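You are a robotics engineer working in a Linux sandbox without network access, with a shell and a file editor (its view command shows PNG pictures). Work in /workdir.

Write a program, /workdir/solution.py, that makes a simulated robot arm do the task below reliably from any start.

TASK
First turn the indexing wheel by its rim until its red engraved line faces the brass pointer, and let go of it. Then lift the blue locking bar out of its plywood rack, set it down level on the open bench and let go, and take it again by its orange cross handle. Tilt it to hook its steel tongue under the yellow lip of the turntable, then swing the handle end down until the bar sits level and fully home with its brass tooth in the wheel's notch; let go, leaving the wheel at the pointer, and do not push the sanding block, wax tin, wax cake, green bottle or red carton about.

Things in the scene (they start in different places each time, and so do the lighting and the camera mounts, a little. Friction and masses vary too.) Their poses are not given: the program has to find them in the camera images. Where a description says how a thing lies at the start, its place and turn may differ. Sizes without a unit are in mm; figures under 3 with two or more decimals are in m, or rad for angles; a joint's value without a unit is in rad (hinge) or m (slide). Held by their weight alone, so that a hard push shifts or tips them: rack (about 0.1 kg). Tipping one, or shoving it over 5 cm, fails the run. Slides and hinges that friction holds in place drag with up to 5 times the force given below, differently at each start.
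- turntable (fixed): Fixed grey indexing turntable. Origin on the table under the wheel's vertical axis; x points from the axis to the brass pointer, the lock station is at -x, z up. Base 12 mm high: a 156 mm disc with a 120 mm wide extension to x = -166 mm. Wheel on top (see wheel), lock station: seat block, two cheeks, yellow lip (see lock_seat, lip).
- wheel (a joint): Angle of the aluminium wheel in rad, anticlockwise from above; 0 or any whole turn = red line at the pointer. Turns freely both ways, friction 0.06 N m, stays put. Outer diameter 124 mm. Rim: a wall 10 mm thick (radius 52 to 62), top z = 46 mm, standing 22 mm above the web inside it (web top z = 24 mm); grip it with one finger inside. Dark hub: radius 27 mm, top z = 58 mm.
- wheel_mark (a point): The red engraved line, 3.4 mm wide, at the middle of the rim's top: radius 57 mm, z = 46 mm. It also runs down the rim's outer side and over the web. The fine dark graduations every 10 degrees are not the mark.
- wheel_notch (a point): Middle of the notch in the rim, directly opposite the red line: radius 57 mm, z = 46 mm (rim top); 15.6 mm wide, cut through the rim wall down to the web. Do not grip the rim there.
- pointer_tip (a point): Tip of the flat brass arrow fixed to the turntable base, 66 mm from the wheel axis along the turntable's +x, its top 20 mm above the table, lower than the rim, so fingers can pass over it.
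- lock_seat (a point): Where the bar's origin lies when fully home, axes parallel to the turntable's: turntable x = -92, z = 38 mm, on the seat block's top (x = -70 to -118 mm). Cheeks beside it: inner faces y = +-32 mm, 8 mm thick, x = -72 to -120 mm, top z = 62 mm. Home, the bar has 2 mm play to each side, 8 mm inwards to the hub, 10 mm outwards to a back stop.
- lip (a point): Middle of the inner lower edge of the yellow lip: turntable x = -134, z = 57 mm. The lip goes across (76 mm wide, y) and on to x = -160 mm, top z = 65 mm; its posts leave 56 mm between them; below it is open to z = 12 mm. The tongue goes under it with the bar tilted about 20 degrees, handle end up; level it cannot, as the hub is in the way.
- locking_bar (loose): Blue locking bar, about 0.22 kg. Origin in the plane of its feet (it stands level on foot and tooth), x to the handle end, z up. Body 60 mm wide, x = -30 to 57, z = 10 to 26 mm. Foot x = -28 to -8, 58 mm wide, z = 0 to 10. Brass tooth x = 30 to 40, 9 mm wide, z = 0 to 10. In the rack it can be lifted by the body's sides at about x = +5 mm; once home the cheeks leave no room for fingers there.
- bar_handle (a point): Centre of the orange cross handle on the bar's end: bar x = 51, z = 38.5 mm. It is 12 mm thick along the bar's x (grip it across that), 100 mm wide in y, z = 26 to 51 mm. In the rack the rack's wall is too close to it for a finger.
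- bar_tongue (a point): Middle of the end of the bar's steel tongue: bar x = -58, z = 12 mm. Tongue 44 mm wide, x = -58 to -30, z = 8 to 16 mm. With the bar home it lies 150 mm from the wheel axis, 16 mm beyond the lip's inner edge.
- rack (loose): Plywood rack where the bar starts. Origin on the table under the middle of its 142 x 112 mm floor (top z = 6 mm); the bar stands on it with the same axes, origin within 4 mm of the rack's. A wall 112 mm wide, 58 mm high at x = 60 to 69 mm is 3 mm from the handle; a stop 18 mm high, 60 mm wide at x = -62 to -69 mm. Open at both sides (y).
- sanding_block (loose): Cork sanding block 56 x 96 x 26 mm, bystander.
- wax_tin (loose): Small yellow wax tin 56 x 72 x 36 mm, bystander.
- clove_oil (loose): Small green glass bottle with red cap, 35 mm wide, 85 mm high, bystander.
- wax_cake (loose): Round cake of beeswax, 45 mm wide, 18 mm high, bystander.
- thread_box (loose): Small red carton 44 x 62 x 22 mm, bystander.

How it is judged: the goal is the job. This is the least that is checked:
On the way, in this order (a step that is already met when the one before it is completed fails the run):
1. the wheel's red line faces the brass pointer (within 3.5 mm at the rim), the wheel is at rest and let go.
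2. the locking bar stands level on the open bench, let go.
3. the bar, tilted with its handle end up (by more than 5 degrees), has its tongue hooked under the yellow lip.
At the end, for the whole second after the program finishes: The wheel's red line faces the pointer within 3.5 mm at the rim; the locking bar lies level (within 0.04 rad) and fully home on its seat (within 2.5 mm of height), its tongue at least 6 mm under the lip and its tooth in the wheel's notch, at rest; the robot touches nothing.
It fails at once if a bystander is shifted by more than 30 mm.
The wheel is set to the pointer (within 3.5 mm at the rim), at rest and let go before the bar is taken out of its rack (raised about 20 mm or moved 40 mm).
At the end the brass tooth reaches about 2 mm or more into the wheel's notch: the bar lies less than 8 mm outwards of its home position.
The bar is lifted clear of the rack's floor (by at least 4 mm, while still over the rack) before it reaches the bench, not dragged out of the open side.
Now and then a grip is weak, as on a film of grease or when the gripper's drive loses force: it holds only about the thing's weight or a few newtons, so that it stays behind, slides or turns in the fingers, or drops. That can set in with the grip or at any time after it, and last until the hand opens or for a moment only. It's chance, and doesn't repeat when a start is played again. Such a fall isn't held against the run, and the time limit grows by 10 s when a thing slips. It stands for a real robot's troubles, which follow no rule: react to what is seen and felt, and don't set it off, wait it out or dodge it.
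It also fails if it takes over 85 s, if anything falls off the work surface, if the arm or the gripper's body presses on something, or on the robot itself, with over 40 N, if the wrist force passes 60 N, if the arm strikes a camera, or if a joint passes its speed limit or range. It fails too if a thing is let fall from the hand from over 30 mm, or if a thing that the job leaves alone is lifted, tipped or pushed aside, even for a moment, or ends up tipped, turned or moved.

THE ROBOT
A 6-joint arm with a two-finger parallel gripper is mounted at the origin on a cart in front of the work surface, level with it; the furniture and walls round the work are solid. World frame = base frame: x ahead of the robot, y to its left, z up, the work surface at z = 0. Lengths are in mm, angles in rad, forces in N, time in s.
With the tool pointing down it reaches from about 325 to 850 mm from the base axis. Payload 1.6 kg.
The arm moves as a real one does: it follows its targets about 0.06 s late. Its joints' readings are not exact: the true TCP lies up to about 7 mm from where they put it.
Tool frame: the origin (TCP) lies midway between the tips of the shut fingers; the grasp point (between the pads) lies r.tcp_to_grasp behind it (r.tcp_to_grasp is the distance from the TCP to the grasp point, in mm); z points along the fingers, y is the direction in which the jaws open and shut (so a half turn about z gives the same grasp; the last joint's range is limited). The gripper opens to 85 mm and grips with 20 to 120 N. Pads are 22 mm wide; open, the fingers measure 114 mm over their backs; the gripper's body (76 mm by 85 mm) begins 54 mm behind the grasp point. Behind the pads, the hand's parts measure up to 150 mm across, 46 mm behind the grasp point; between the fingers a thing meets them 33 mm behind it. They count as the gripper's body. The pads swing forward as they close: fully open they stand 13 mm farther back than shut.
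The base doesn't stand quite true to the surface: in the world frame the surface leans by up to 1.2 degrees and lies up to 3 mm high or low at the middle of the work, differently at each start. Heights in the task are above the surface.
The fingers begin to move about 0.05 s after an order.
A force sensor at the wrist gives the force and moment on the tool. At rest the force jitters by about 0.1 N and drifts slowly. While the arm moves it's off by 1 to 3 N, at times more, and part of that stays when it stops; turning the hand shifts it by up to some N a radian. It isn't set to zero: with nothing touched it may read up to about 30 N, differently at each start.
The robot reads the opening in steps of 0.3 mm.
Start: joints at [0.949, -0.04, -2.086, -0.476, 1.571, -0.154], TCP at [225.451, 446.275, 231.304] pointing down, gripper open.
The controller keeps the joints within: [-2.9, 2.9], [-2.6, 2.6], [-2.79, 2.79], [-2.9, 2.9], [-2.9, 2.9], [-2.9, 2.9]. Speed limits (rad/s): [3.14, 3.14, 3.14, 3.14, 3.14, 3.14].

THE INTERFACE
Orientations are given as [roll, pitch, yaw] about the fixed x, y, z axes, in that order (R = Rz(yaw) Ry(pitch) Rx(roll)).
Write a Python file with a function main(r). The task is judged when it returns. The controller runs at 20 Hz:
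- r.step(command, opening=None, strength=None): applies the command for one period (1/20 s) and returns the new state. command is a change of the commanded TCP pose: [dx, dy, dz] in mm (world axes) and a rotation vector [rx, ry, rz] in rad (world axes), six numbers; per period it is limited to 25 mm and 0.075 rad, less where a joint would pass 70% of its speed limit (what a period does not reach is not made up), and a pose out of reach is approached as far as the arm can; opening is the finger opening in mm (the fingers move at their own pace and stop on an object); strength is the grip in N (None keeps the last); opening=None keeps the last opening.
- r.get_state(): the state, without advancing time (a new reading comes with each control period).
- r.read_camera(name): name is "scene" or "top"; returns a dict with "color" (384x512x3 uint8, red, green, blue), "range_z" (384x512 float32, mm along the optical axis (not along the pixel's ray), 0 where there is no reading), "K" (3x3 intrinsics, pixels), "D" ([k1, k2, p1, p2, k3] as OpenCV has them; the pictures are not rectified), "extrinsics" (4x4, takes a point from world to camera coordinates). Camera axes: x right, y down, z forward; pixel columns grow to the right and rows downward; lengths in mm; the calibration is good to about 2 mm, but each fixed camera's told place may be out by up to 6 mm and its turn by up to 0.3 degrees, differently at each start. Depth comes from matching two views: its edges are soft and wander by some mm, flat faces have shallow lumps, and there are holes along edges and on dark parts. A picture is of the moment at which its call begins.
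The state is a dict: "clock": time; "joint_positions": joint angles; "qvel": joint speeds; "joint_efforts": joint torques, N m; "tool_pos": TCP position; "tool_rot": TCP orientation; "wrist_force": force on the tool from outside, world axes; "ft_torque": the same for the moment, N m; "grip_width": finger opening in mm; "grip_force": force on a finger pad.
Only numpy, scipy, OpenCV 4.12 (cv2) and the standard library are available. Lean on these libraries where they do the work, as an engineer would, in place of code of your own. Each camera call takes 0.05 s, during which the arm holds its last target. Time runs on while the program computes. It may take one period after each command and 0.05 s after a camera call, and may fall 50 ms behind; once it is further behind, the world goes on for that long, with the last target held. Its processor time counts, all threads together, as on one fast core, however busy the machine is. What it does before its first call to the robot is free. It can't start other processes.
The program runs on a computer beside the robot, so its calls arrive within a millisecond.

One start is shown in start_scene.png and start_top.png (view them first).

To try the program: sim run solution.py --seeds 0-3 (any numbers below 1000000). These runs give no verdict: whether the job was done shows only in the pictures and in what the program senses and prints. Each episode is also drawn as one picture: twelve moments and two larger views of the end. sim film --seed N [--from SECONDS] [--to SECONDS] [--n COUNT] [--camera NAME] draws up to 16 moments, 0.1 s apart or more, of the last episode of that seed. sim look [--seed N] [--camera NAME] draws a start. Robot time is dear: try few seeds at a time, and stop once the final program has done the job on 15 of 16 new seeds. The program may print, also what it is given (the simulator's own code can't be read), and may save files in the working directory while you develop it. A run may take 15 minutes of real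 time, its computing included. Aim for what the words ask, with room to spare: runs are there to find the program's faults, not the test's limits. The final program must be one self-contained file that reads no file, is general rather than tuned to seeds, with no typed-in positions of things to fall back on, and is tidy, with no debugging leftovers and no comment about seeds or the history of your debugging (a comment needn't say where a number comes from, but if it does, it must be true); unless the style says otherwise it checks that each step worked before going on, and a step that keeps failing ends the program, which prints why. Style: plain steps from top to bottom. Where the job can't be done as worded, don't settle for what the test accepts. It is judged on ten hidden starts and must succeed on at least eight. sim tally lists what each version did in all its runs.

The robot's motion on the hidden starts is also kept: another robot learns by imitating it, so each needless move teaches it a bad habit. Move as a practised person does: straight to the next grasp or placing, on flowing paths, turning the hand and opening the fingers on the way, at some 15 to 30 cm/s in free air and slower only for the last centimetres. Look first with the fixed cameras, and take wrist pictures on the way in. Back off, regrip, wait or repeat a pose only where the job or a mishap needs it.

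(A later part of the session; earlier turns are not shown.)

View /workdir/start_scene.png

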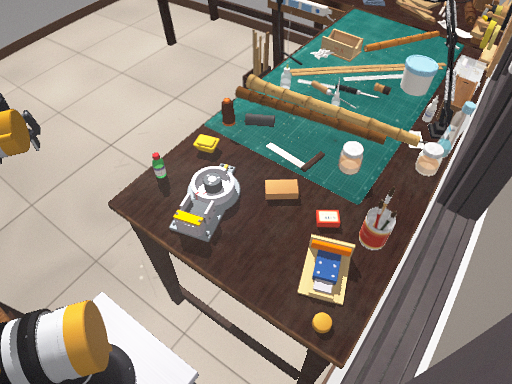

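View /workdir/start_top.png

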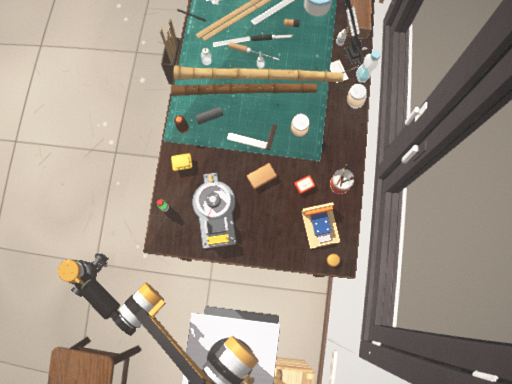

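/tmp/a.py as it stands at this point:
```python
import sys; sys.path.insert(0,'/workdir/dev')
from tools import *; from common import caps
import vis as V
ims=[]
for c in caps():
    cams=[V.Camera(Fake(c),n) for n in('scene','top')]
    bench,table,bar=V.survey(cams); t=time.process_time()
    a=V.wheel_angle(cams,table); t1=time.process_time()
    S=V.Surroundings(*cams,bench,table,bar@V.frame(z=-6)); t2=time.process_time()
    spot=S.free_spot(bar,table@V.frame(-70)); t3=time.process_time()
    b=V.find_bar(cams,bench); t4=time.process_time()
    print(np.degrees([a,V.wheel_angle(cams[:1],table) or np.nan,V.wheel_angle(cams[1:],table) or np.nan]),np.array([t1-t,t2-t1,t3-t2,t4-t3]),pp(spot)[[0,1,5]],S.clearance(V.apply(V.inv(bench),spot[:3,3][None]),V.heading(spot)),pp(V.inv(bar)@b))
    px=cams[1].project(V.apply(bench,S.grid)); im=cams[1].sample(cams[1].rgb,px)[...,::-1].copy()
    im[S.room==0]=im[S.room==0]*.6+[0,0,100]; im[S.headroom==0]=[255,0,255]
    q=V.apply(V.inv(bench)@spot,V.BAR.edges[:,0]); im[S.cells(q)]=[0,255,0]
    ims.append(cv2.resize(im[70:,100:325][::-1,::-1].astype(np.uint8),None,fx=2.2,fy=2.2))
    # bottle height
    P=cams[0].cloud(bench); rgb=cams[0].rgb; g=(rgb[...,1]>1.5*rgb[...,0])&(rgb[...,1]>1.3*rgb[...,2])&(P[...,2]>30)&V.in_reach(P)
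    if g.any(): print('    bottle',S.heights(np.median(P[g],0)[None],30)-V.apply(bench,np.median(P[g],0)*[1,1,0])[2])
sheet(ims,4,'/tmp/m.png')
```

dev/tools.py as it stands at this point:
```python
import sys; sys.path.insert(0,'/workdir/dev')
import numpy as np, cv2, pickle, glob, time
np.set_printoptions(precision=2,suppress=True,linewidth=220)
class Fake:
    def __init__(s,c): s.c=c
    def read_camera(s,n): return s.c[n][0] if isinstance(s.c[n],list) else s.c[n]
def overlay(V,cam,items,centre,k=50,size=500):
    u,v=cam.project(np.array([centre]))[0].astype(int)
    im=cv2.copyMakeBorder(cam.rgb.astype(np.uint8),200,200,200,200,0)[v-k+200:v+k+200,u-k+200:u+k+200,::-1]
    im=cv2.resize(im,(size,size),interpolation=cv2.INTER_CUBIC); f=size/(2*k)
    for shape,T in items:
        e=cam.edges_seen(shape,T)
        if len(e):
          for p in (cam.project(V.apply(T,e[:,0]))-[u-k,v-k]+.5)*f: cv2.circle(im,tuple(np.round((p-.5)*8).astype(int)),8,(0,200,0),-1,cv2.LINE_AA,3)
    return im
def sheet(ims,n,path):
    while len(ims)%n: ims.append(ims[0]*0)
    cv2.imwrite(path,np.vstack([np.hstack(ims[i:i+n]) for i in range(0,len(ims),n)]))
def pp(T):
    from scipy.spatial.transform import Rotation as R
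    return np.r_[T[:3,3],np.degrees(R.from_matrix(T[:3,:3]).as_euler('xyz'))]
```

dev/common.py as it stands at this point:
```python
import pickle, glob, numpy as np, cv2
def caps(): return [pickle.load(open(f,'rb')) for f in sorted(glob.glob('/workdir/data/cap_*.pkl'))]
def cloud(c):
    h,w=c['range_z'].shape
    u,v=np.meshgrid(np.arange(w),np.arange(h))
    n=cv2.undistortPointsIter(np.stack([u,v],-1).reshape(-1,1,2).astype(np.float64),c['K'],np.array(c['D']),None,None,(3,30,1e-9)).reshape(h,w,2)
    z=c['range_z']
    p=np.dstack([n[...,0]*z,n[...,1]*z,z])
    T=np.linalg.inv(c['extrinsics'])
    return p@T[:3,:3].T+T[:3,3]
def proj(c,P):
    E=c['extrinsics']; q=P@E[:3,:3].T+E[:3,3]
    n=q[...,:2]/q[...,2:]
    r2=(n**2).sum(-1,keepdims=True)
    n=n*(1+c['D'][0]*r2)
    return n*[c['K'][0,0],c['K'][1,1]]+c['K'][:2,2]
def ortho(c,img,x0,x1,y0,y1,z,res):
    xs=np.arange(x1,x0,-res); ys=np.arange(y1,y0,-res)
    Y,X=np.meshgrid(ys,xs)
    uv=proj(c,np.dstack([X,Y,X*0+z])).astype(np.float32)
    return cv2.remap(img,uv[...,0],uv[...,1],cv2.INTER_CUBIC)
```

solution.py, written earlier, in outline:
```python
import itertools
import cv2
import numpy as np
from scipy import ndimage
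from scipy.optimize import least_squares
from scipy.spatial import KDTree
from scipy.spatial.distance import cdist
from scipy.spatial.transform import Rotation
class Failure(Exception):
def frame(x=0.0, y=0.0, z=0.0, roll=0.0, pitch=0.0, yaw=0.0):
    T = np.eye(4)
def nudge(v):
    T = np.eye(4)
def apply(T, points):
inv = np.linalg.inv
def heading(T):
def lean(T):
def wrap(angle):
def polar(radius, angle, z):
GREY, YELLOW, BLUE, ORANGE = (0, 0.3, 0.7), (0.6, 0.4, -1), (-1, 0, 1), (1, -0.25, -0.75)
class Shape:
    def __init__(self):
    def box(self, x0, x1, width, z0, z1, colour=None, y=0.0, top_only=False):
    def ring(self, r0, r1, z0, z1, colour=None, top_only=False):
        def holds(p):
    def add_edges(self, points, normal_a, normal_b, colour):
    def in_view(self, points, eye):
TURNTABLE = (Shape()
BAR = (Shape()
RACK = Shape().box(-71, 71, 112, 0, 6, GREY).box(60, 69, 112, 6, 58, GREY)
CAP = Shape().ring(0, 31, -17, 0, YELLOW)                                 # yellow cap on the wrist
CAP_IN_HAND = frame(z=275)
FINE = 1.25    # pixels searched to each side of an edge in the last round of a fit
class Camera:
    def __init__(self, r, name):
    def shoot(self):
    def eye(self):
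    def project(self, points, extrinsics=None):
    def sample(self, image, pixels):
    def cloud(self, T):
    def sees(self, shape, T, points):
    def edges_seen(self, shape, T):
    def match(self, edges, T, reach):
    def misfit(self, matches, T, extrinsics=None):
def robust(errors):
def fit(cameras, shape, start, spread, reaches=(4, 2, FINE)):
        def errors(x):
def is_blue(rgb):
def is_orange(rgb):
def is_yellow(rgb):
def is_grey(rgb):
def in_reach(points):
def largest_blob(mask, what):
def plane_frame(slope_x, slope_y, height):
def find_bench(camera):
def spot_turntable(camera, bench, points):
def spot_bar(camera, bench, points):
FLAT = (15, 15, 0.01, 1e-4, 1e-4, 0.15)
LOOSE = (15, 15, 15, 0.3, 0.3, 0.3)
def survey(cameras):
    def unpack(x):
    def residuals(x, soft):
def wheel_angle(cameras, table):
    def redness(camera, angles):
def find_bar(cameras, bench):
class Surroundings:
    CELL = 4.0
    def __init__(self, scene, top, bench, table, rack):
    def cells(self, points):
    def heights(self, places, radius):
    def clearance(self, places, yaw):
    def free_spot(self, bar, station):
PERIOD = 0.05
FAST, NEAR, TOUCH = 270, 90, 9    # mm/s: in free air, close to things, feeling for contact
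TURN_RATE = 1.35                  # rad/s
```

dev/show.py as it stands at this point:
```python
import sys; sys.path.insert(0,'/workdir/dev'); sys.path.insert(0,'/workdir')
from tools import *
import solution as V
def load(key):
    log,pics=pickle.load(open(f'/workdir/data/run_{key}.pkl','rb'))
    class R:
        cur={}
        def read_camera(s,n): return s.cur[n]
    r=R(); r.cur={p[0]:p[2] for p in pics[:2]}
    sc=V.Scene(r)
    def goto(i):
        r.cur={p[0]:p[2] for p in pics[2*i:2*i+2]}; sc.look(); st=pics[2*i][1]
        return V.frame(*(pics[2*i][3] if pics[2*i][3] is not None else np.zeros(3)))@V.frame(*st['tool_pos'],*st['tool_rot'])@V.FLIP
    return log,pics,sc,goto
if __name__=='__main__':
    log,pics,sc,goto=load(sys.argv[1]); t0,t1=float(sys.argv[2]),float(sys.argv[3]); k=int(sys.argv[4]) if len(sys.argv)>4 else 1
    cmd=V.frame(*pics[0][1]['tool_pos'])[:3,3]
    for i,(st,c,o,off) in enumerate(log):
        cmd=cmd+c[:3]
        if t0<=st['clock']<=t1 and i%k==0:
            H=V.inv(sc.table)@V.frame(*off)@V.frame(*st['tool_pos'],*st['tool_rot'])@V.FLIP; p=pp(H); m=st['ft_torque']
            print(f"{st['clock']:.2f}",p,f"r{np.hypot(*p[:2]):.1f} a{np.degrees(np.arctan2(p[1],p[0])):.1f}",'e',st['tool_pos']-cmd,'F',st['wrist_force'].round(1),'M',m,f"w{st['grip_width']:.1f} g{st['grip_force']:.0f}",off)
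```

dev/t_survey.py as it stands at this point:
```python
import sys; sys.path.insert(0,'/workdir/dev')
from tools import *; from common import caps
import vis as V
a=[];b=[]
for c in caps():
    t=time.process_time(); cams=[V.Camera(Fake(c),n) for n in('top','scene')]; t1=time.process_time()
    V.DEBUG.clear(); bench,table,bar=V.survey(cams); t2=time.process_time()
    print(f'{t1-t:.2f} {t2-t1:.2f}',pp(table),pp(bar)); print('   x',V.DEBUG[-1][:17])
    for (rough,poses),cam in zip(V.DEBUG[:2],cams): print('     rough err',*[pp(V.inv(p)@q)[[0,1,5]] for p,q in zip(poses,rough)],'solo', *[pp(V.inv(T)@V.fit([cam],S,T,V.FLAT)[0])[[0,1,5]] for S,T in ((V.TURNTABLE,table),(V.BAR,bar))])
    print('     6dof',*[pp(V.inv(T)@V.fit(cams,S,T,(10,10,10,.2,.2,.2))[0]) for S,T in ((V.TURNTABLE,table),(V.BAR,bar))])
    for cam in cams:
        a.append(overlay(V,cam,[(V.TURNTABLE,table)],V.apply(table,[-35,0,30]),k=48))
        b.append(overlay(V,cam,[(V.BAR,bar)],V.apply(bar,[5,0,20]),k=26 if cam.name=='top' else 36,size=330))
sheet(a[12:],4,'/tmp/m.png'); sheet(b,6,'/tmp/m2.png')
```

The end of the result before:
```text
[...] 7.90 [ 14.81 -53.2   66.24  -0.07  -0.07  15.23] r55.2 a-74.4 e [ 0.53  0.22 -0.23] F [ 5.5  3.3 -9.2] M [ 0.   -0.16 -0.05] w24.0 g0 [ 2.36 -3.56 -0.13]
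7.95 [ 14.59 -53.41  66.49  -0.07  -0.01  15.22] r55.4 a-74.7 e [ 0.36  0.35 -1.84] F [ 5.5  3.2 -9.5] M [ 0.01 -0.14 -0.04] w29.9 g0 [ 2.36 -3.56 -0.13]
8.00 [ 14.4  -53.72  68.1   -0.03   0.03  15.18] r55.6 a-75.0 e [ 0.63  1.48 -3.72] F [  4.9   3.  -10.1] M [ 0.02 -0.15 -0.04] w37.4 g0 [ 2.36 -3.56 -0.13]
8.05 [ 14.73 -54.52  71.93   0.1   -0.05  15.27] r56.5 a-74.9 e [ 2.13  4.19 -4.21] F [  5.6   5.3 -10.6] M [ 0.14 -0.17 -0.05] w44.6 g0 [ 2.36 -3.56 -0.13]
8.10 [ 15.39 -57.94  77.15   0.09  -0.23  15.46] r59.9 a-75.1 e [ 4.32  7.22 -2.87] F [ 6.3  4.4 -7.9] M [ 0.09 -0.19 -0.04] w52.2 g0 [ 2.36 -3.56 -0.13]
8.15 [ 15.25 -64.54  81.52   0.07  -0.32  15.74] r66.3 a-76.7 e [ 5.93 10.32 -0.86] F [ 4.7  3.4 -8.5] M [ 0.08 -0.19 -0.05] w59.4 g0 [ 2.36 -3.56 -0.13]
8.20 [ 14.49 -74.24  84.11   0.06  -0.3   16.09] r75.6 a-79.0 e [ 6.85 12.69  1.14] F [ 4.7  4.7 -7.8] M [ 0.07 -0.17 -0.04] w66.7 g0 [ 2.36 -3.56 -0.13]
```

```bash
cd /workdir; cat > dev/pics.py <<'E'
import sys; sys.path.insert(0,'/workdir/dev')
from show import *
log,pics,sc,goto=load(sys.argv[1]); ims=[]
for i in range(1,len(pics)//2):
    H=goto(i)
    for cam in sc.cameras:
        im=overlay(V,cam,[],H[:3,3]*[1,1,0]+[0,0,50],k=42,size=480); cv2.putText(im,f"{i} t={pics[2*i][1]['clock']:.1f}",(5,20),0,.6,(255,255,255),2); ims.append(im)
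sheet(ims,4,'/tmp/m.png')
E
python3 dev/pics.py 346928; python3 dev/show.py 346928 17.6 20.0
```

View /tmp/m.png

```text
17.60 [-30.7   -0.65 136.79 -19.86  -0.32  89.87] r30.7 a-178.8 e [-0.58 -0.78 -0.74] F [  2.3   6.4 -12.6] M [0.31 0.27 0.04] w10.6 g50 [ 2.36 -3.56 -0.13]
17.65 [-30.27  -0.2  137.13 -20.    -0.31  89.86] r30.3 a-179.6 e [-0.04 -0.48 -0.39] F [  2.4   6.  -12.2] M [0.28 0.28 0.02] w10.6 g50 [ 2.36 -3.56 -0.13]
17.80 [-29.54  -0.02 137.81 -20.14  -0.32  89.84] r29.5 a-180.0 e [ 0.75 -0.55  0.44] F [  2.3   5.9 -11.5] M [0.25 0.28 0.02] w10.6 g50 [ 2.36 -3.56 -0.13]
17.85 [-29.45   0.03 137.73 -20.16  -0.33  89.84] r29.5 a179.9 e [ 0.99 -0.56  1.08] F [  2.3   5.9 -11.9] M [0.26 0.27 0.02] w10.6 g50 [ 2.36 -3.56 -0.13]
17.90 [-29.31   0.12 137.32 -20.19  -0.31  89.97] r29.3 a179.8 e [ 1.48 -0.61  2.33] F [  2.4   5.9 -11.5] M [0.22 0.26 0.02] w10.6 g50 [ 2.36 -3.56 -0.13]
17.95 [-29.34   0.8  136.34 -20.17  -0.38  90.26] r29.4 a178.4 e [ 2.18 -0.09  4.06] F [  2.2   6.7 -10.7] M [0.27 0.26 0.03] w10.6 g50 [ 2.36 -3.56 -0.13]
18.00 [-29.72   1.45 134.27 -20.07  -0.47  90.68] r29.8 a177.2 e [2.67 0.48 5.46] F [  2.    6.5 -11. ] M [0.25 0.22 0.03] w10.6 g50 [ 2.36 -3.56 -0.13]
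18.05 [-30.59   1.51 130.72 -19.85  -0.51  91.14] r30.6 a177.2 e [2.49 0.66 5.52] F [  2.    5.6 -11. ] M [0.25 0.26 0.02] w10.6 g50 [ 2.36 -3.56 -0.13]
18.10 [-31.5    1.32 126.73 -19.61  -0.54  91.55] r31.5 a177.6 e [2.04 0.64 4.73] F [  1.5   5.3 -11.8] M [0.24 0.29 0.02] w10.6 g50 [ 2.36 -3.56 -0.13]
18.15 [-32.19   1.07 123.14 -19.43  -0.56  91.86] r32.2 a178.1 e [1.61 0.55 3.79] F [  1.5   5.4 -12.3] M [0.22 0.28 0.  ] w10.6 g50 [ 2.36 -3.56 -0.13]
18.20 [-32.6    0.89 120.21 -19.33  -0.57  92.03] r32.6 a178.4 e [1.34 0.47 3.1 ] F [  1.7   4.6 -12.6] M [0.22 0.28 0.01] w10.6 g50 [ 2.36 -3.56 -0.13]
18.25 [-32.79   0.78 117.85 -19.29  -0.59  92.11] r32.8 a178.6 e [1.22 0.39 2.78] F [  1.3   4.9 -12. ] M [0.22 0.27 0.01] w10.6 g50 [ 2.36 -3.56 -0.13]
18.30 [-32.88   0.72 115.78 -19.28  -0.59  92.14] r32.9 a178.7 e [1.2  0.34 2.71] F [  3.    5.4 -11.4] M [0.23 0.26 0.02] w10.6 g50 [ 2.36 -3.56 -0.13]
18.35 [-32.96   0.66 113.79 -19.28  -0.6   92.15] r33.0 a178.8 e [1.2  0.28 2.71] F [  2.6   5.5 -11.2] M [0.22 0.27 0.02] w10.6 g50 [ 2.36 -3.56 -0.13]
18.40 [-33.02   0.59 111.79 -19.28  -0.6   92.15] r33.0 a179.0 e [1.2  0.2  2.71] F [  2.4   5.8 -11.3] M [0.23 0.26 0.01] w10.6 g50 [ 2.36 -3.56 -0.13]
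18.45 [-33.11   0.52 109.78 -19.28  -0.6   92.15] r33.1 a179.1 e [1.19 0.13 2.69] F [  1.8   5.5 -11.4] M [0.23 0.26 0.01] w10.6 g50 [ 2.36 -3.56 -0.13]
18.50 [-33.18   0.43 107.76 -19.27  -0.59  92.15] r33.2 a179.3 e [1.21 0.03 2.66] F [  2.    5.3 -11.6] M [0.23 0.26 0.01] w10.6 g50 [ 2.36 -3.56 -0.13]
18.55 [-33.32   0.33 105.75 -19.25  -0.58  92.15] r33.3 a179.4 e [ 1.34 -0.11  2.54] F [  1.9   5.6 -11. ] M [0.22 0.25 0.01] w10.6 g50 [ 2.36 -3.56 -0.13]
18.60 [-33.68   0.26 103.76 -19.16  -0.58  92.16] r33.7 a179.6 e [ 1.62 -0.27  2.3 ] F [  1.5   6.1 -11.6] M [0.21 0.26 0.02] w10.6 g50 [ 2.36 -3.56 -0.13]
18.65 [-34.37   0.2  101.96 -18.99  -0.58  92.18] r34.4 a179.7 e [ 2.06 -0.46  2.02] F [  2.    5.9 -12.8] M [0.22 0.27 0.01] w10.6 g50 [ 2.36 -3.56 -0.13]
18.70 [-35.25   0.32 100.84 -18.77  -0.64  92.16] r35.3 a179.5 e [ 2.87 -0.58  2.18] F [  2.7   5.4 -10.7] M [0.21 0.21 0.02] w10.6 g50 [ 2.36 -3.56 -0.13]
18.75 [-37.04   0.2   98.52 -18.24  -0.62  92.14] r37.0 a179.7 e [ 3.08 -0.76  0.99] F [  2.5   5.1 -11.3] M [0.22 0.24 0.01] w10.6 g50 [ 2.36 -3.56 -0.13]
18.80 [-39.33   0.03  96.58 -17.6   -0.59  92.13] r39.3 a180.0 e [ 2.98 -0.89  0.1 ] F [  2.2   6.5 -11.7] M [0.21 0.23 0.01] w10.6 g50 [ 2.36 -3.56 -0.13]
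18.85 [-41.52   0.05  95.55 -17.    -0.62  92.12] r41.5 a179.9 e [ 3.07 -0.9   0.11] F [  2.    6.3 -11.9] M [ 0.2   0.21 -0.  ] w10.6 g50 [ 2.36 -3.56 -0.13]
18.90 [-43.71   0.14  94.81 -16.4   -0.65  92.11] r43.7 a179.8 e [ 3.13 -0.83  0.41] F [  2.6   5.7 -11.6] M [0.19 0.18 0.  ] w10.6 g50 [ 2.36 -3.56 -0.13]
18.95 [-45.91   0.27  94.04 -15.77  -0.69  92.11] r45.9 a179.7 e [ 2.94 -0.64  0.71] F [  2.4   6.2 -11.9] M [0.19 0.17 0.01] w10.6 g50 [ 2.36 -3.56 -0.13]
19.00 [-48.02   0.42  93.12 -15.1   -0.72  92.12] r48.0 a179.5 e [ 2.36 -0.3   0.93] F [  2.1   4.9 -11.3] M [0.22 0.13 0.01] w10.6 g50 [ 2.36 -3.56 -0.13]
19.05 [-50.23   0.16  91.43 -14.28  -0.71  92.12] r50.2 a179.8 e [ 0.93 -0.14  0.45] F [  1.6   5.2 -11.4] M [ 0.2   0.19 -0.  ] w10.6 g50 [ 2.36 -3.56 -0.13]
19.10 [-51.64  -0.05  89.65 -13.39  -0.71  92.09] r51.6 a-179.9 e [-0.36  0.05 -0.04] F [  1.6   5.5 -11.6] M [ 0.21  0.17 -0.01] w10.6 g50 [ 2.36 -3.56 -0.13]
19.15 [-51.97  -0.06  88.32 -12.5   -0.75  92.02] r52.0 a-179.9 e [-1.01  0.23 -0.03] F [  1.6   5.2 -11.2] M [ 0.21  0.11 -0.01] w10.6 g50 [ 2.36 -3.56 -0.13]
19.20 [-51.69  -0.04  87.05 -11.56  -0.78  92.  ] r51.7 a-180.0 e [-1.27  0.33  0.07] F [  1.5   5.6 -10.7] M [ 0.19  0.09 -0.02] w10.6 g50 [ 2.36 -3.56 -0.13]
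19.25 [-51.14  -0.05  85.75 -10.59  -0.81  91.98] r51.1 a-179.9 e [-1.32  0.33  0.14] F [  1.    5.7 -11.2] M [ 0.18  0.05 -0.03] w10.6 g50 [ 2.36 -3.56 -0.13]
19.30 [-50.52  -0.07  84.41  -9.6   -0.85  91.96] r50.5 a-179.9 e [-1.31  0.31  0.18] F [  1.3   5.6 -11.3] M [ 0.16  0.02 -0.02] w10.6 g50 [ 2.36 -3.56 -0.13]
19.35 [-49.89  -0.09  83.04  -8.61  -0.88  91.94] r49.9 a-179.9 e [-1.3   0.29  0.18] F [  2.1   5.2 -12.4] M [ 0.14  0.01 -0.02] w10.6 g50 [ 2.36 -3.56 -0.13]
19.40 [-49.28  -0.11  81.66  -7.61  -0.92  91.92] r49.3 a-179.9 e [-1.3   0.27  0.17] F [  2.    5.1 -12.4] M [ 0.14 -0.02 -0.02] w10.6 g50 [ 2.36 -3.56 -0.13]
19.45 [-48.69  -0.12  80.31  -6.62  -0.95  91.9 ] r48.7 a-179.9 e [-1.3   0.25  0.17] F [  1.5   6.2 -11.3] M [ 0.13 -0.05 -0.03] w10.6 g50 [ 2.36 -3.56 -0.13]
19.50 [-47.78   0.03  79.52  -5.72  -1.01  91.92] r47.8 a180.0 e [-0.92  0.29  0.67] F [ 0.8  5.4 -6.3] M [ 0.09  0.19 -0.03] w10.6 g51 [ 2.36 -3.56 -0.13]
19.55 [-46.62   0.42  79.29  -4.96  -1.11  92.04] r46.6 a179.5 e [-0.14  0.45  1.55] F [ 0.3  5.1 -3.7] M [ 0.12  0.3  -0.02] w10.6 g51 [ 2.36 -3.56 -0.13]
19.60 [-45.46   0.37  79.5   -4.62  -1.2   91.94] r45.5 a179.5 e [ 1.13 -0.37 -0.06] F [ 4.   6.7 -7. ] M [ 0.28 -0.25 -0.04] w10.6 g51 [ 2.36 -3.56 -0.13]
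19.75 [-45.09  -0.77  79.72  -4.99  -1.09  91.79] r45.1 a-179.0 e [ 1.15 -1.57  0.15] F [  2.1   4.6 -11. ] M [ 0.02 -0.13 -0.05] w10.6 g50 [ 2.36 -3.56 -0.13]
19.80 [-45.39   0.08  79.98  -5.04  -1.13  91.89] r45.4 a179.9 e [ 1.11 -0.67  0.42] F [ 2.1  6.  -8.5] M [ 0.15 -0.08 -0.03] w16.5 g0 [ 2.36 -3.56 -0.13]
19.85 [-45.79   0.83  80.    -4.99  -1.27  91.94] r45.8 a179.0 e [0.94 0.16 0.45] F [ 1.7  5.3 -9.2] M [ 0.11 -0.04 -0.04] w24.0 g0 [ 2.36 -3.56 -0.13]
19.90 [-45.82   0.89  80.02  -4.99  -1.28  91.95] r45.8 a178.9 e [ 0.94  0.22 -0.03] F [ 1.8  5.6 -9.3] M [ 0.13 -0.05 -0.04] w27.9 g0 [ 2.36 -3.56 -0.13]
19.95 [-45.84   1.04  80.64  -5.    -1.32  91.96] r45.9 a178.7 e [ 0.96  0.36 -1.58] F [ 2.1  5.2 -9.2] M [ 0.14 -0.07 -0.04] w27.9 g0 [ 2.36 -3.56 -0.13]
20.00 [-46.36   0.78  82.35  -4.92  -1.28  91.96] r46.4 a179.0 e [ 0.39  0.25 -4.94] F [  2.5   5.7 -10.4] M [ 0.14 -0.04 -0.04] w27.9 g0 [ 2.36 -3.56 -0.13]
```

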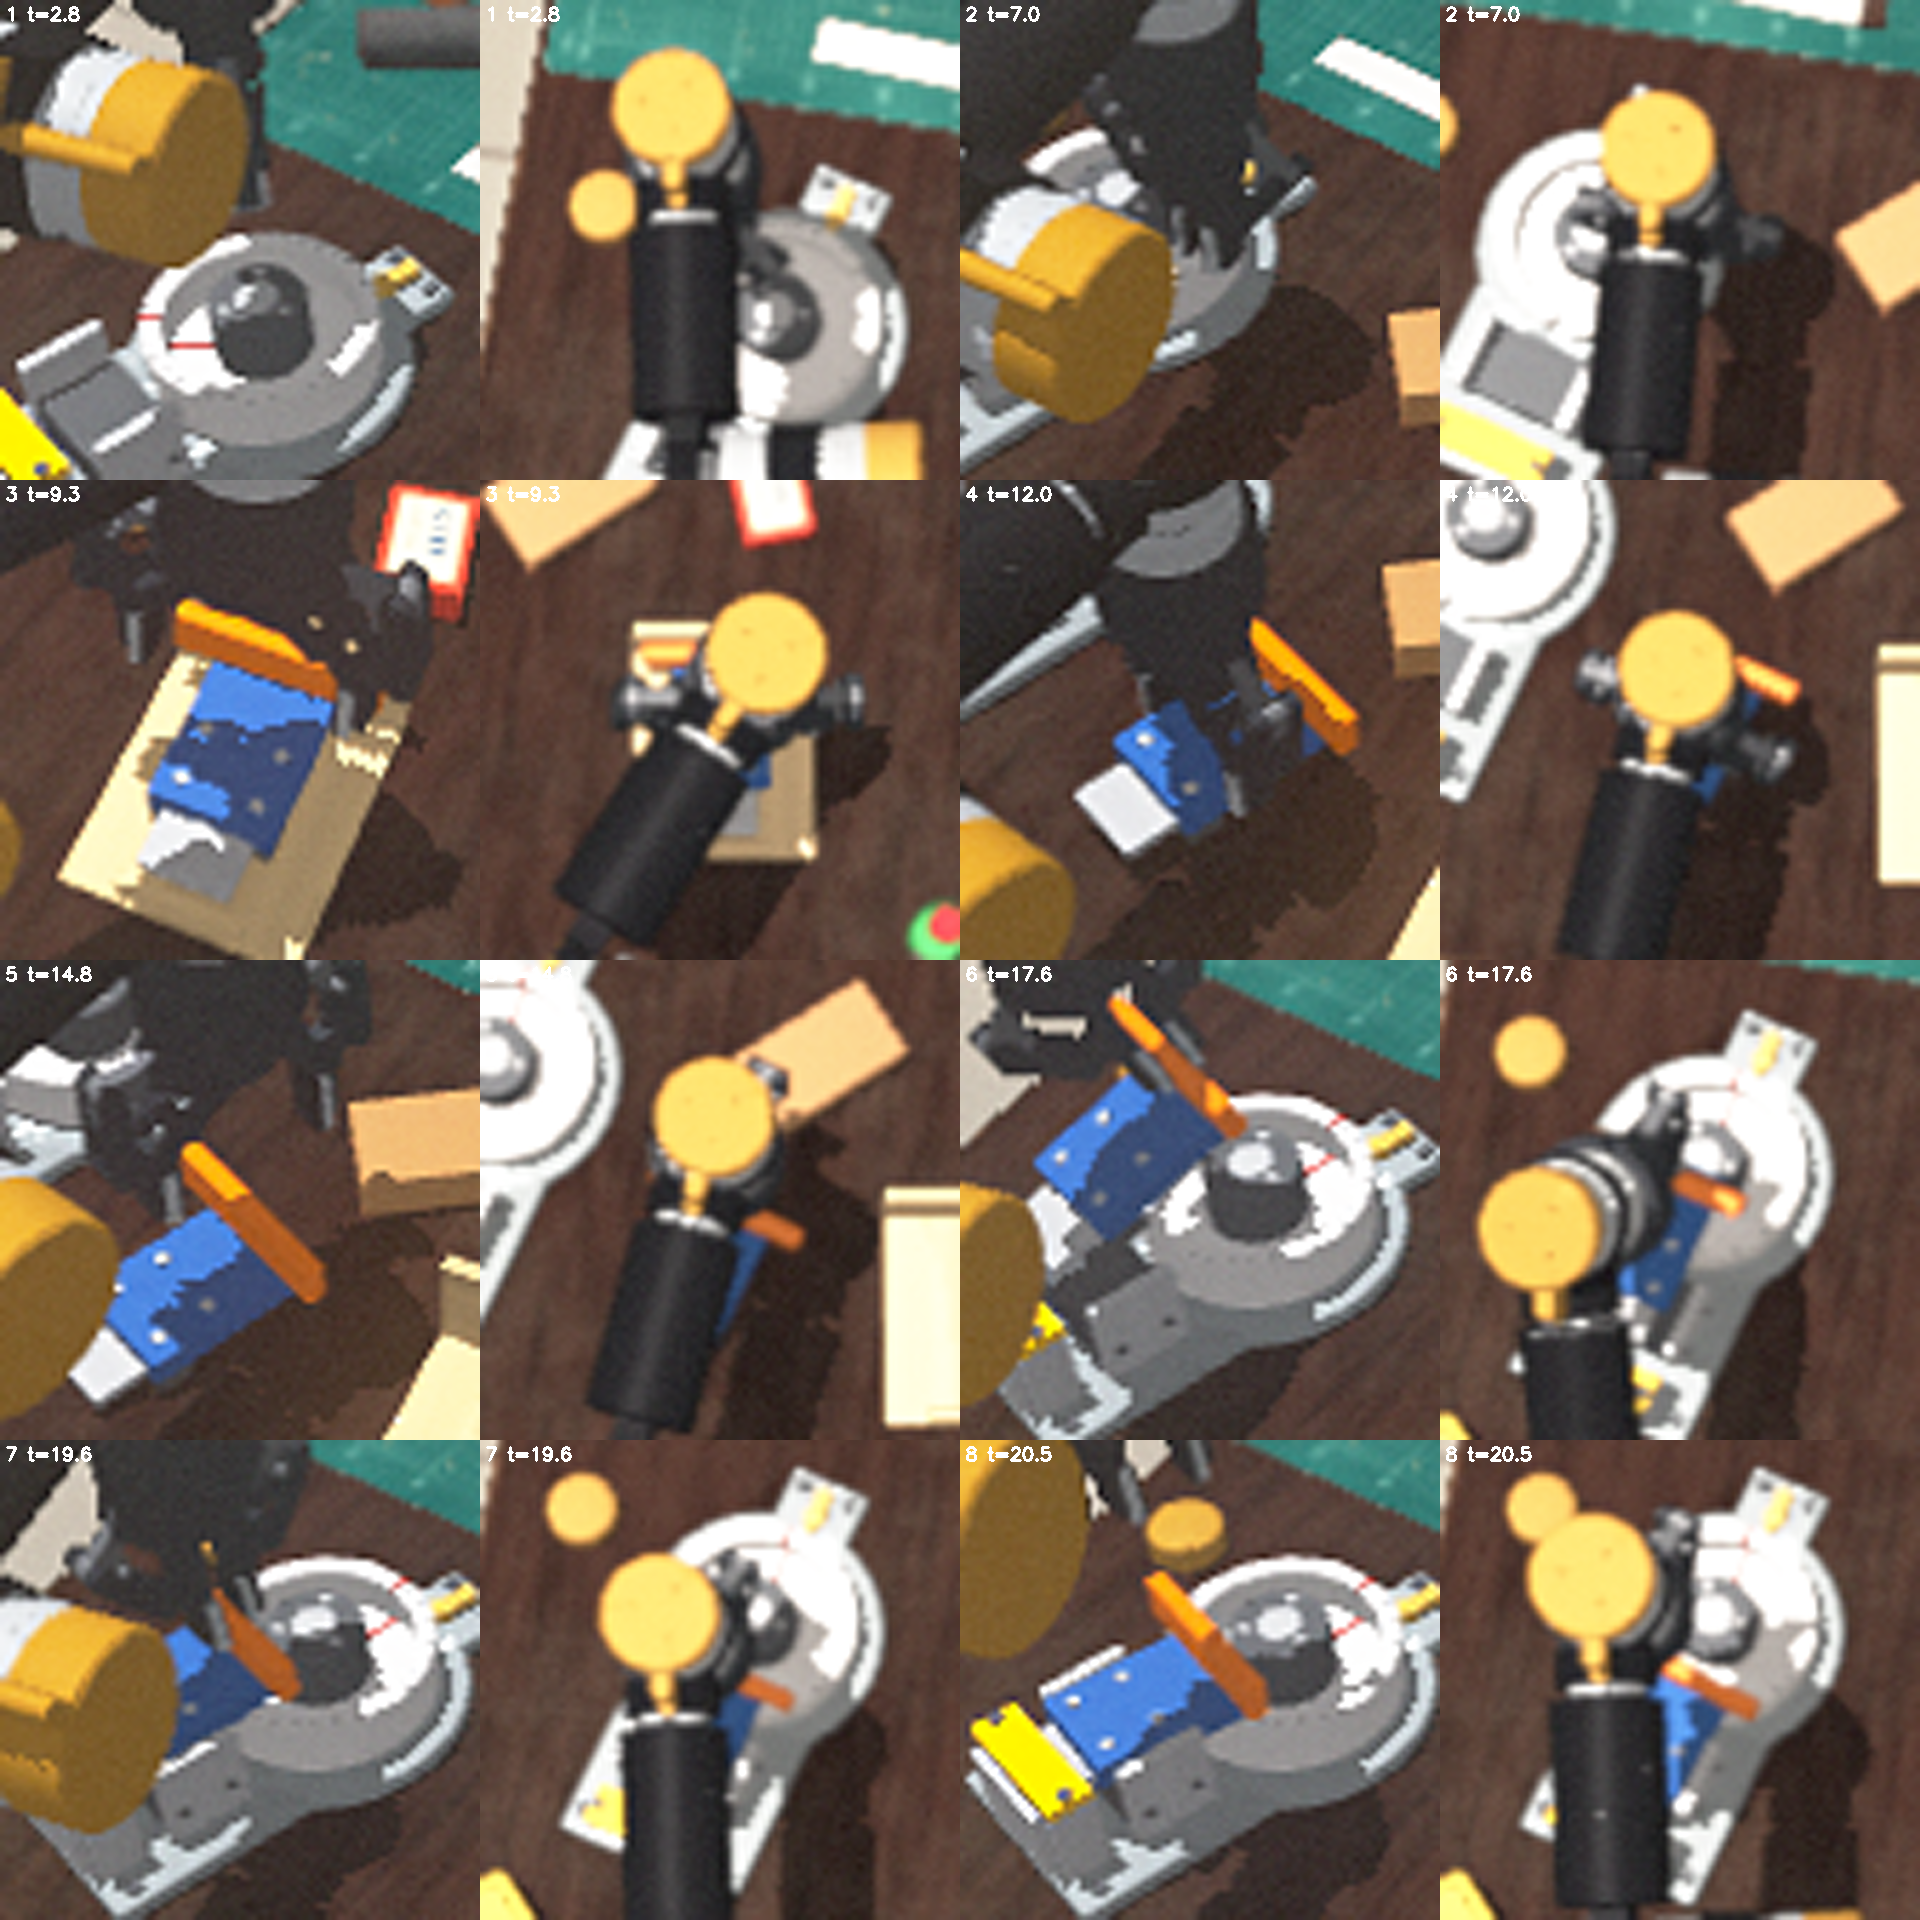

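```bash
cd /workdir; cat > /tmp/a.py <<'E'
import sys; sys.path.insert(0,'/workdir/dev')
from show import *
log,pics,sc,goto=load(346928); ims=[]
inh=V.frame(-0.436,52.383,-33.566,-0.002,0.002,-1.57)
def ov(cam,T,k):
    size=640; im=overlay(V,cam,[(V.BAR,T)],V.apply(T,[10,0,20]),k=k,size=size)
    u,v=cam.project(V.apply(T,[[10,0,20]]))[0].astype(int); f=size/(2*k)
    m=cam.match(cam.edges_seen(V.BAR,T),T,V.FINE)
    for p in (m[1]-[u-k,v-k]+.5)*f: cv2.circle(im,tuple(np.round((p-.5)*8).astype(int)),10,(255,0,255),-1,cv2.LINE_AA,3)
    return im
for i in (5,6,8):
    H=goto(i); T=H@inh if i==6 else sc.home if i==8 else V.frame(*H[:3,3])@V.frame(0,0,0,*V.coordinates(H)[3:])@V.frame(0,0,-32)@inh
    S,n=V.fit(sc.cameras,V.BAR,T,(3,3,3,.03,.03,.03)); print(pp(V.inv(T)@S),n)
    for c in sc.cameras: ims.append(ov(c,S,28 if c.name=='scene' else 20))
    cap,n=V.fit(sc.cameras,V.CAP,H@V.CAP_IN_HAND,(10,10,10,1e-4,1e-4,1e-4),(9,4,2,V.FINE)); print('cap',cap[:3,3]-(H@V.CAP_IN_HAND)[:3,3],n)
sheet(ims[0::2]+ims[1::2],3,'/tmp/m.png')
for i in range(1,9):
    H=goto(i); cap,n=V.fit(sc.cameras,V.CAP,H@V.CAP_IN_HAND,(10,10,10,1e-4,1e-4,1e-4),(9,4,2,V.FINE)); print(i,H[:3,3],'cap',cap[:3,3]-(H@V.CAP_IN_HAND)[:3,3]+pics[2*i][3],n)
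E
python3 /tmp/a.py
```

View /tmp/m.png

```text
[ 1.93 -2.19  0.5  -0.78 -2.28 -0.84] 239
cap [-1.32  0.32 -1.52] 150
[ 4.34  1.35  0.39 -1.02 -0.92 -1.92] 280
cap [ 0.86  0.74 -0.81] 133
[-0.79  0.77 -2.85 -1.15 -3.03 -3.86] 270
cap [-0.13  1.04 -0.38] 142
1 [656.71 212.04  83.93] cap [ 2.29 -3.25 -0.14] 146
2 [618.03 115.28  37.84] cap [ 2.09 -3.75 -0.91] 158
3 [ 515.77 -146.96   70.55] cap [-1.13 -3.82 -1.05] 149
4 [503.07  28.05  14.  ] cap [ 1.08 -2.61 -1.7 ] 158
5 [547.52  15.33  68.14] cap [ 1.04 -3.24 -1.65] 150
6 [588.61 178.72 140.94] cap [ 3.22 -2.81 -0.94] 133
7 [574.23 184.55  83.39] cap [ 1.35 -3.41 -0.01] 151
8 [573.88 185.28 173.48] cap [ 2.22 -2.52 -0.51] 142
```

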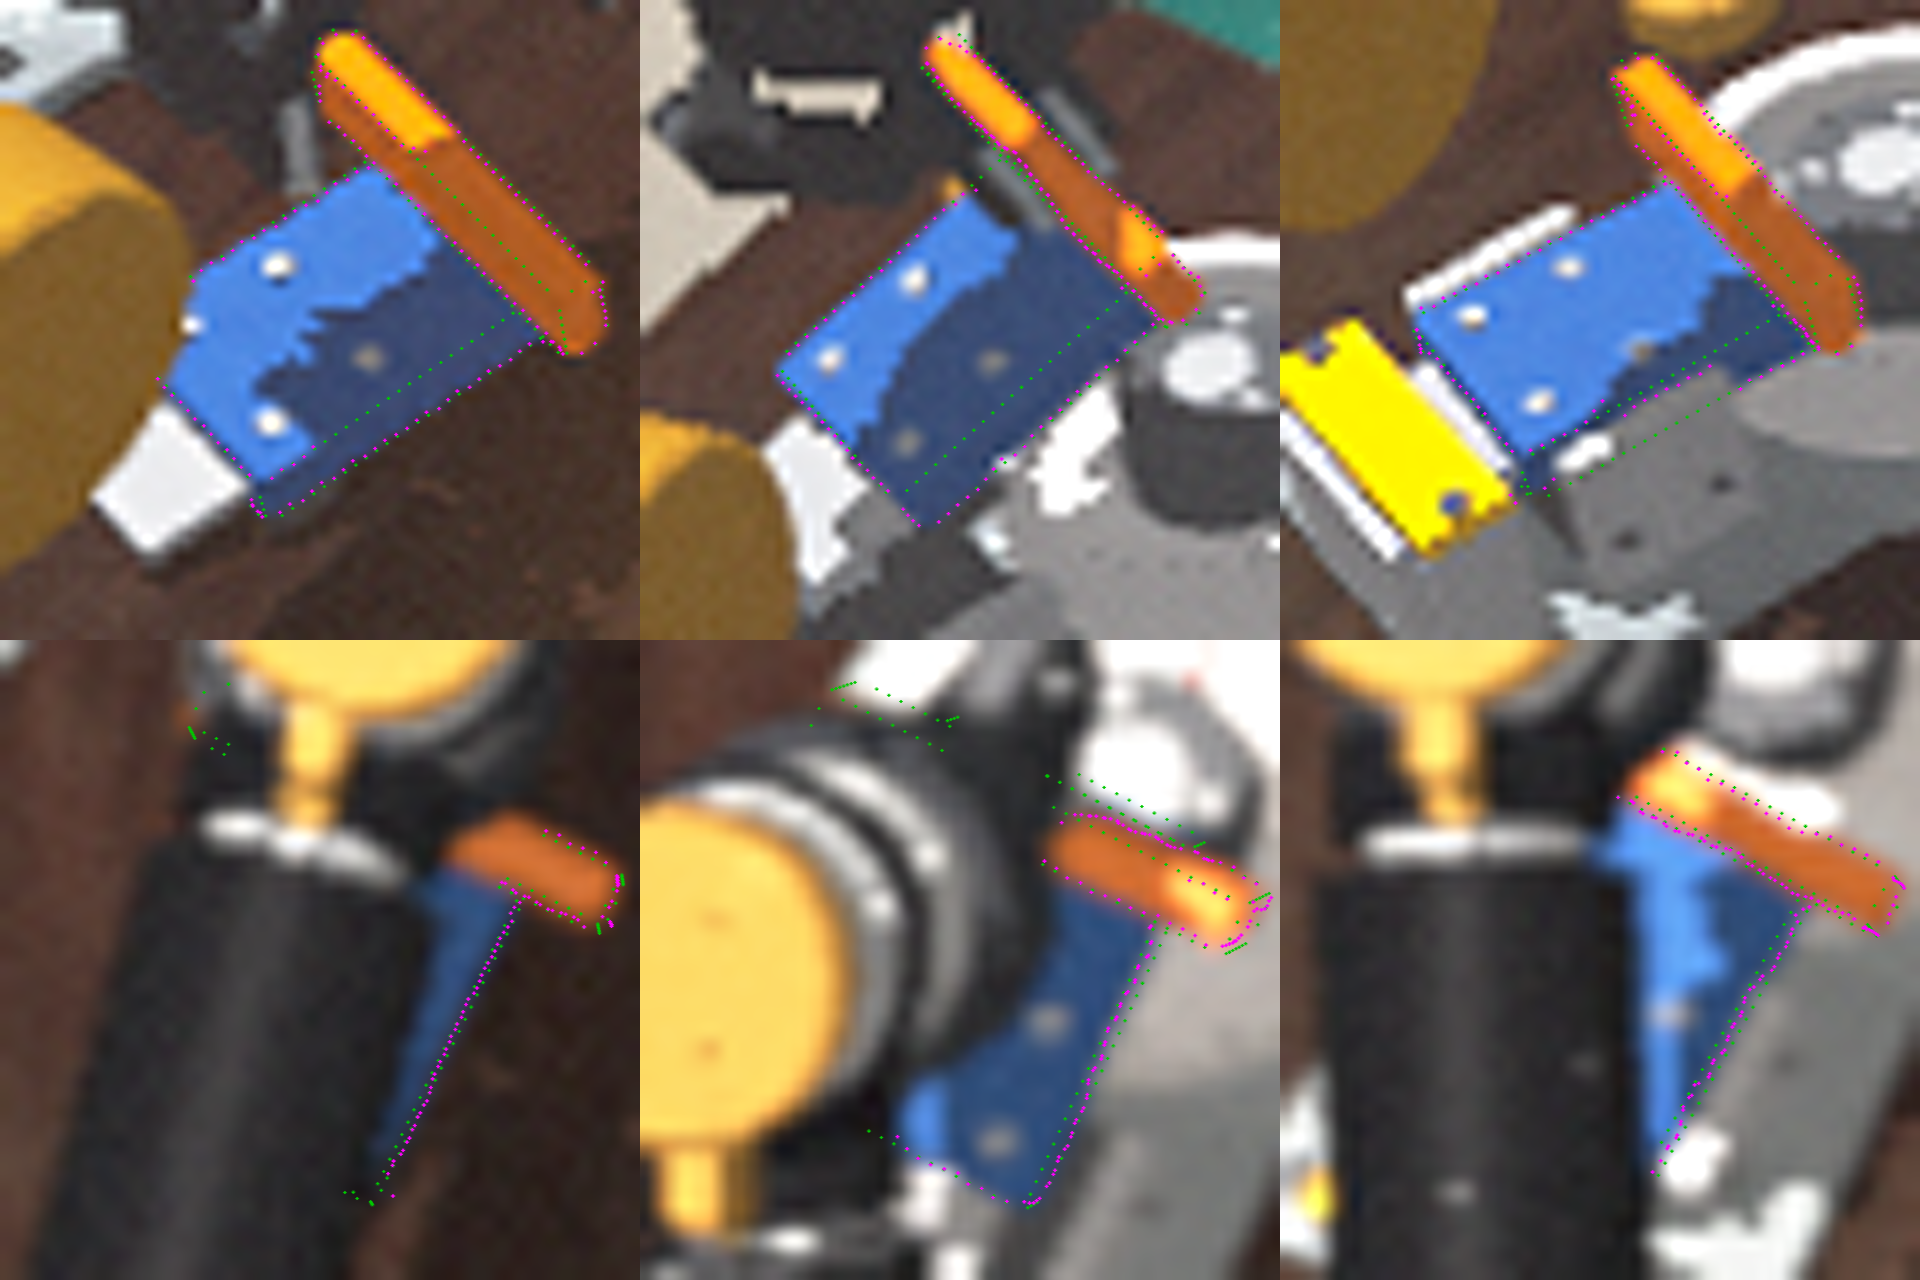

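```bash
cd /workdir; cat > /tmp/a.py <<'E'
import sys; sys.path.insert(0,'/workdir/dev'); sys.path.insert(0,'/workdir')
from tools import *; from common import caps
import solution as V, collections
res=collections.defaultdict(list); ims=[]
for c in caps():
    cams=[V.Camera(Fake(c),n) for n in('scene','top')]
    bench,table,bar=V.survey(cams)
    for cam in cams:
        E=cam.edges_seen(V.BAR,bar)
        for e in E:
            m=cam.match(e[None],bar,V.FINE)
            if len(m[0]): res[(cam.name,'blue' if e[3,0]<0 else 'orng',tuple(e[1].astype(int).tolist()),tuple(e[2].astype(int).tolist()))].append(-cam.misfit(m,bar)[0])
for k,v in sorted(res.items()): print(k,len(v),round(np.median(v),2),round(np.std(v),2))
E
python3 /tmp/a.py; sim film --seed 0 --from 16.5 --to 20.5 --n 4
```

```text
('scene', 'blue', (-1, 0, 0), (0, -1, 0)) 46 -0.01 0.5
('scene', 'blue', (-1, 0, 0), (0, 0, -1)) 40 0.09 0.48
('scene', 'blue', (-1, 0, 0), (0, 0, 1)) 216 0.07 0.26
('scene', 'blue', (-1, 0, 0), (0, 1, 0)) 47 -0.61 0.28
('scene', 'blue', (0, -1, 0), (0, 0, -1)) 296 -0.61 0.29
('scene', 'blue', (0, -1, 0), (0, 0, 1)) 288 0.08 0.27
('scene', 'blue', (0, 1, 0), (0, 0, 1)) 288 -0.25 0.18
('scene', 'orng', (-1, 0, 0), (0, -1, 0)) 76 0.08 0.35
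('scene', 'orng', (-1, 0, 0), (0, 0, -1)) 378 -0.63 0.24
('scene', 'orng', (-1, 0, 0), (0, 0, 1)) 384 0.43 0.19
('scene', 'orng', (-1, 0, 0), (0, 1, 0)) 84 -0.45 0.29
('scene', 'orng', (0, -1, 0), (0, 0, -1)) 22 -0.45 0.3
('scene', 'orng', (0, -1, 0), (0, 0, 1)) 24 0.07 0.16
('scene', 'orng', (0, 1, 0), (0, 0, 1)) 24 -0.07 0.23
('scene', 'orng', (1, 0, 0), (0, -1, 0)) 76 -0.48 0.31
('scene', 'orng', (1, 0, 0), (0, 0, 1)) 384 -0.19 0.17
('top', 'blue', (-1, 0, 0), (0, -1, 0)) 48 -0.64 0.24
('top', 'blue', (-1, 0, 0), (0, 0, -1)) 47 -0.25 0.12
('top', 'blue', (-1, 0, 0), (0, 0, 1)) 216 0.25 0.17
('top', 'blue', (-1, 0, 0), (0, 1, 0)) 46 -0.01 0.49
('top', 'blue', (0, -1, 0), (0, 0, -1)) 25 -0.26 0.09
('top', 'blue', (0, -1, 0), (0, 0, 1)) 288 -0.35 0.21
('top', 'blue', (0, 1, 0), (0, 0, -1)) 275 -0.38 0.19
('top', 'blue', (0, 1, 0), (0, 0, 1)) 288 -0.06 0.22
('top', 'orng', (-1, 0, 0), (0, -1, 0)) 84 -0.04 0.33
('top', 'orng', (-1, 0, 0), (0, 0, -1)) 384 -0.01 0.24
('top', 'orng', (-1, 0, 0), (0, 0, 1)) 380 1.05 0.73
('top', 'orng', (-1, 0, 0), (0, 1, 0)) 62 -0.05 0.47
('top', 'orng', (0, -1, 0), (0, 0, -1)) 2 0.36 0.16
('top', 'orng', (0, -1, 0), (0, 0, 1)) 24 0.37 0.22
('top', 'orng', (0, 1, 0), (0, 0, -1)) 20 -0.25 0.51
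('top', 'orng', (0, 1, 0), (0, 0, 1)) 23 0.61 0.23
('top', 'orng', (1, 0, 0), (0, -1, 0)) 7 0.03 0.16
('top', 'orng', (1, 0, 0), (0, 0, 1)) 384 0.23 0.22
('top', 'orng', (1, 0, 0), (0, 1, 0)) 70 -0.04 0.33
picture: /workdir/pics/part_0_0.png
```

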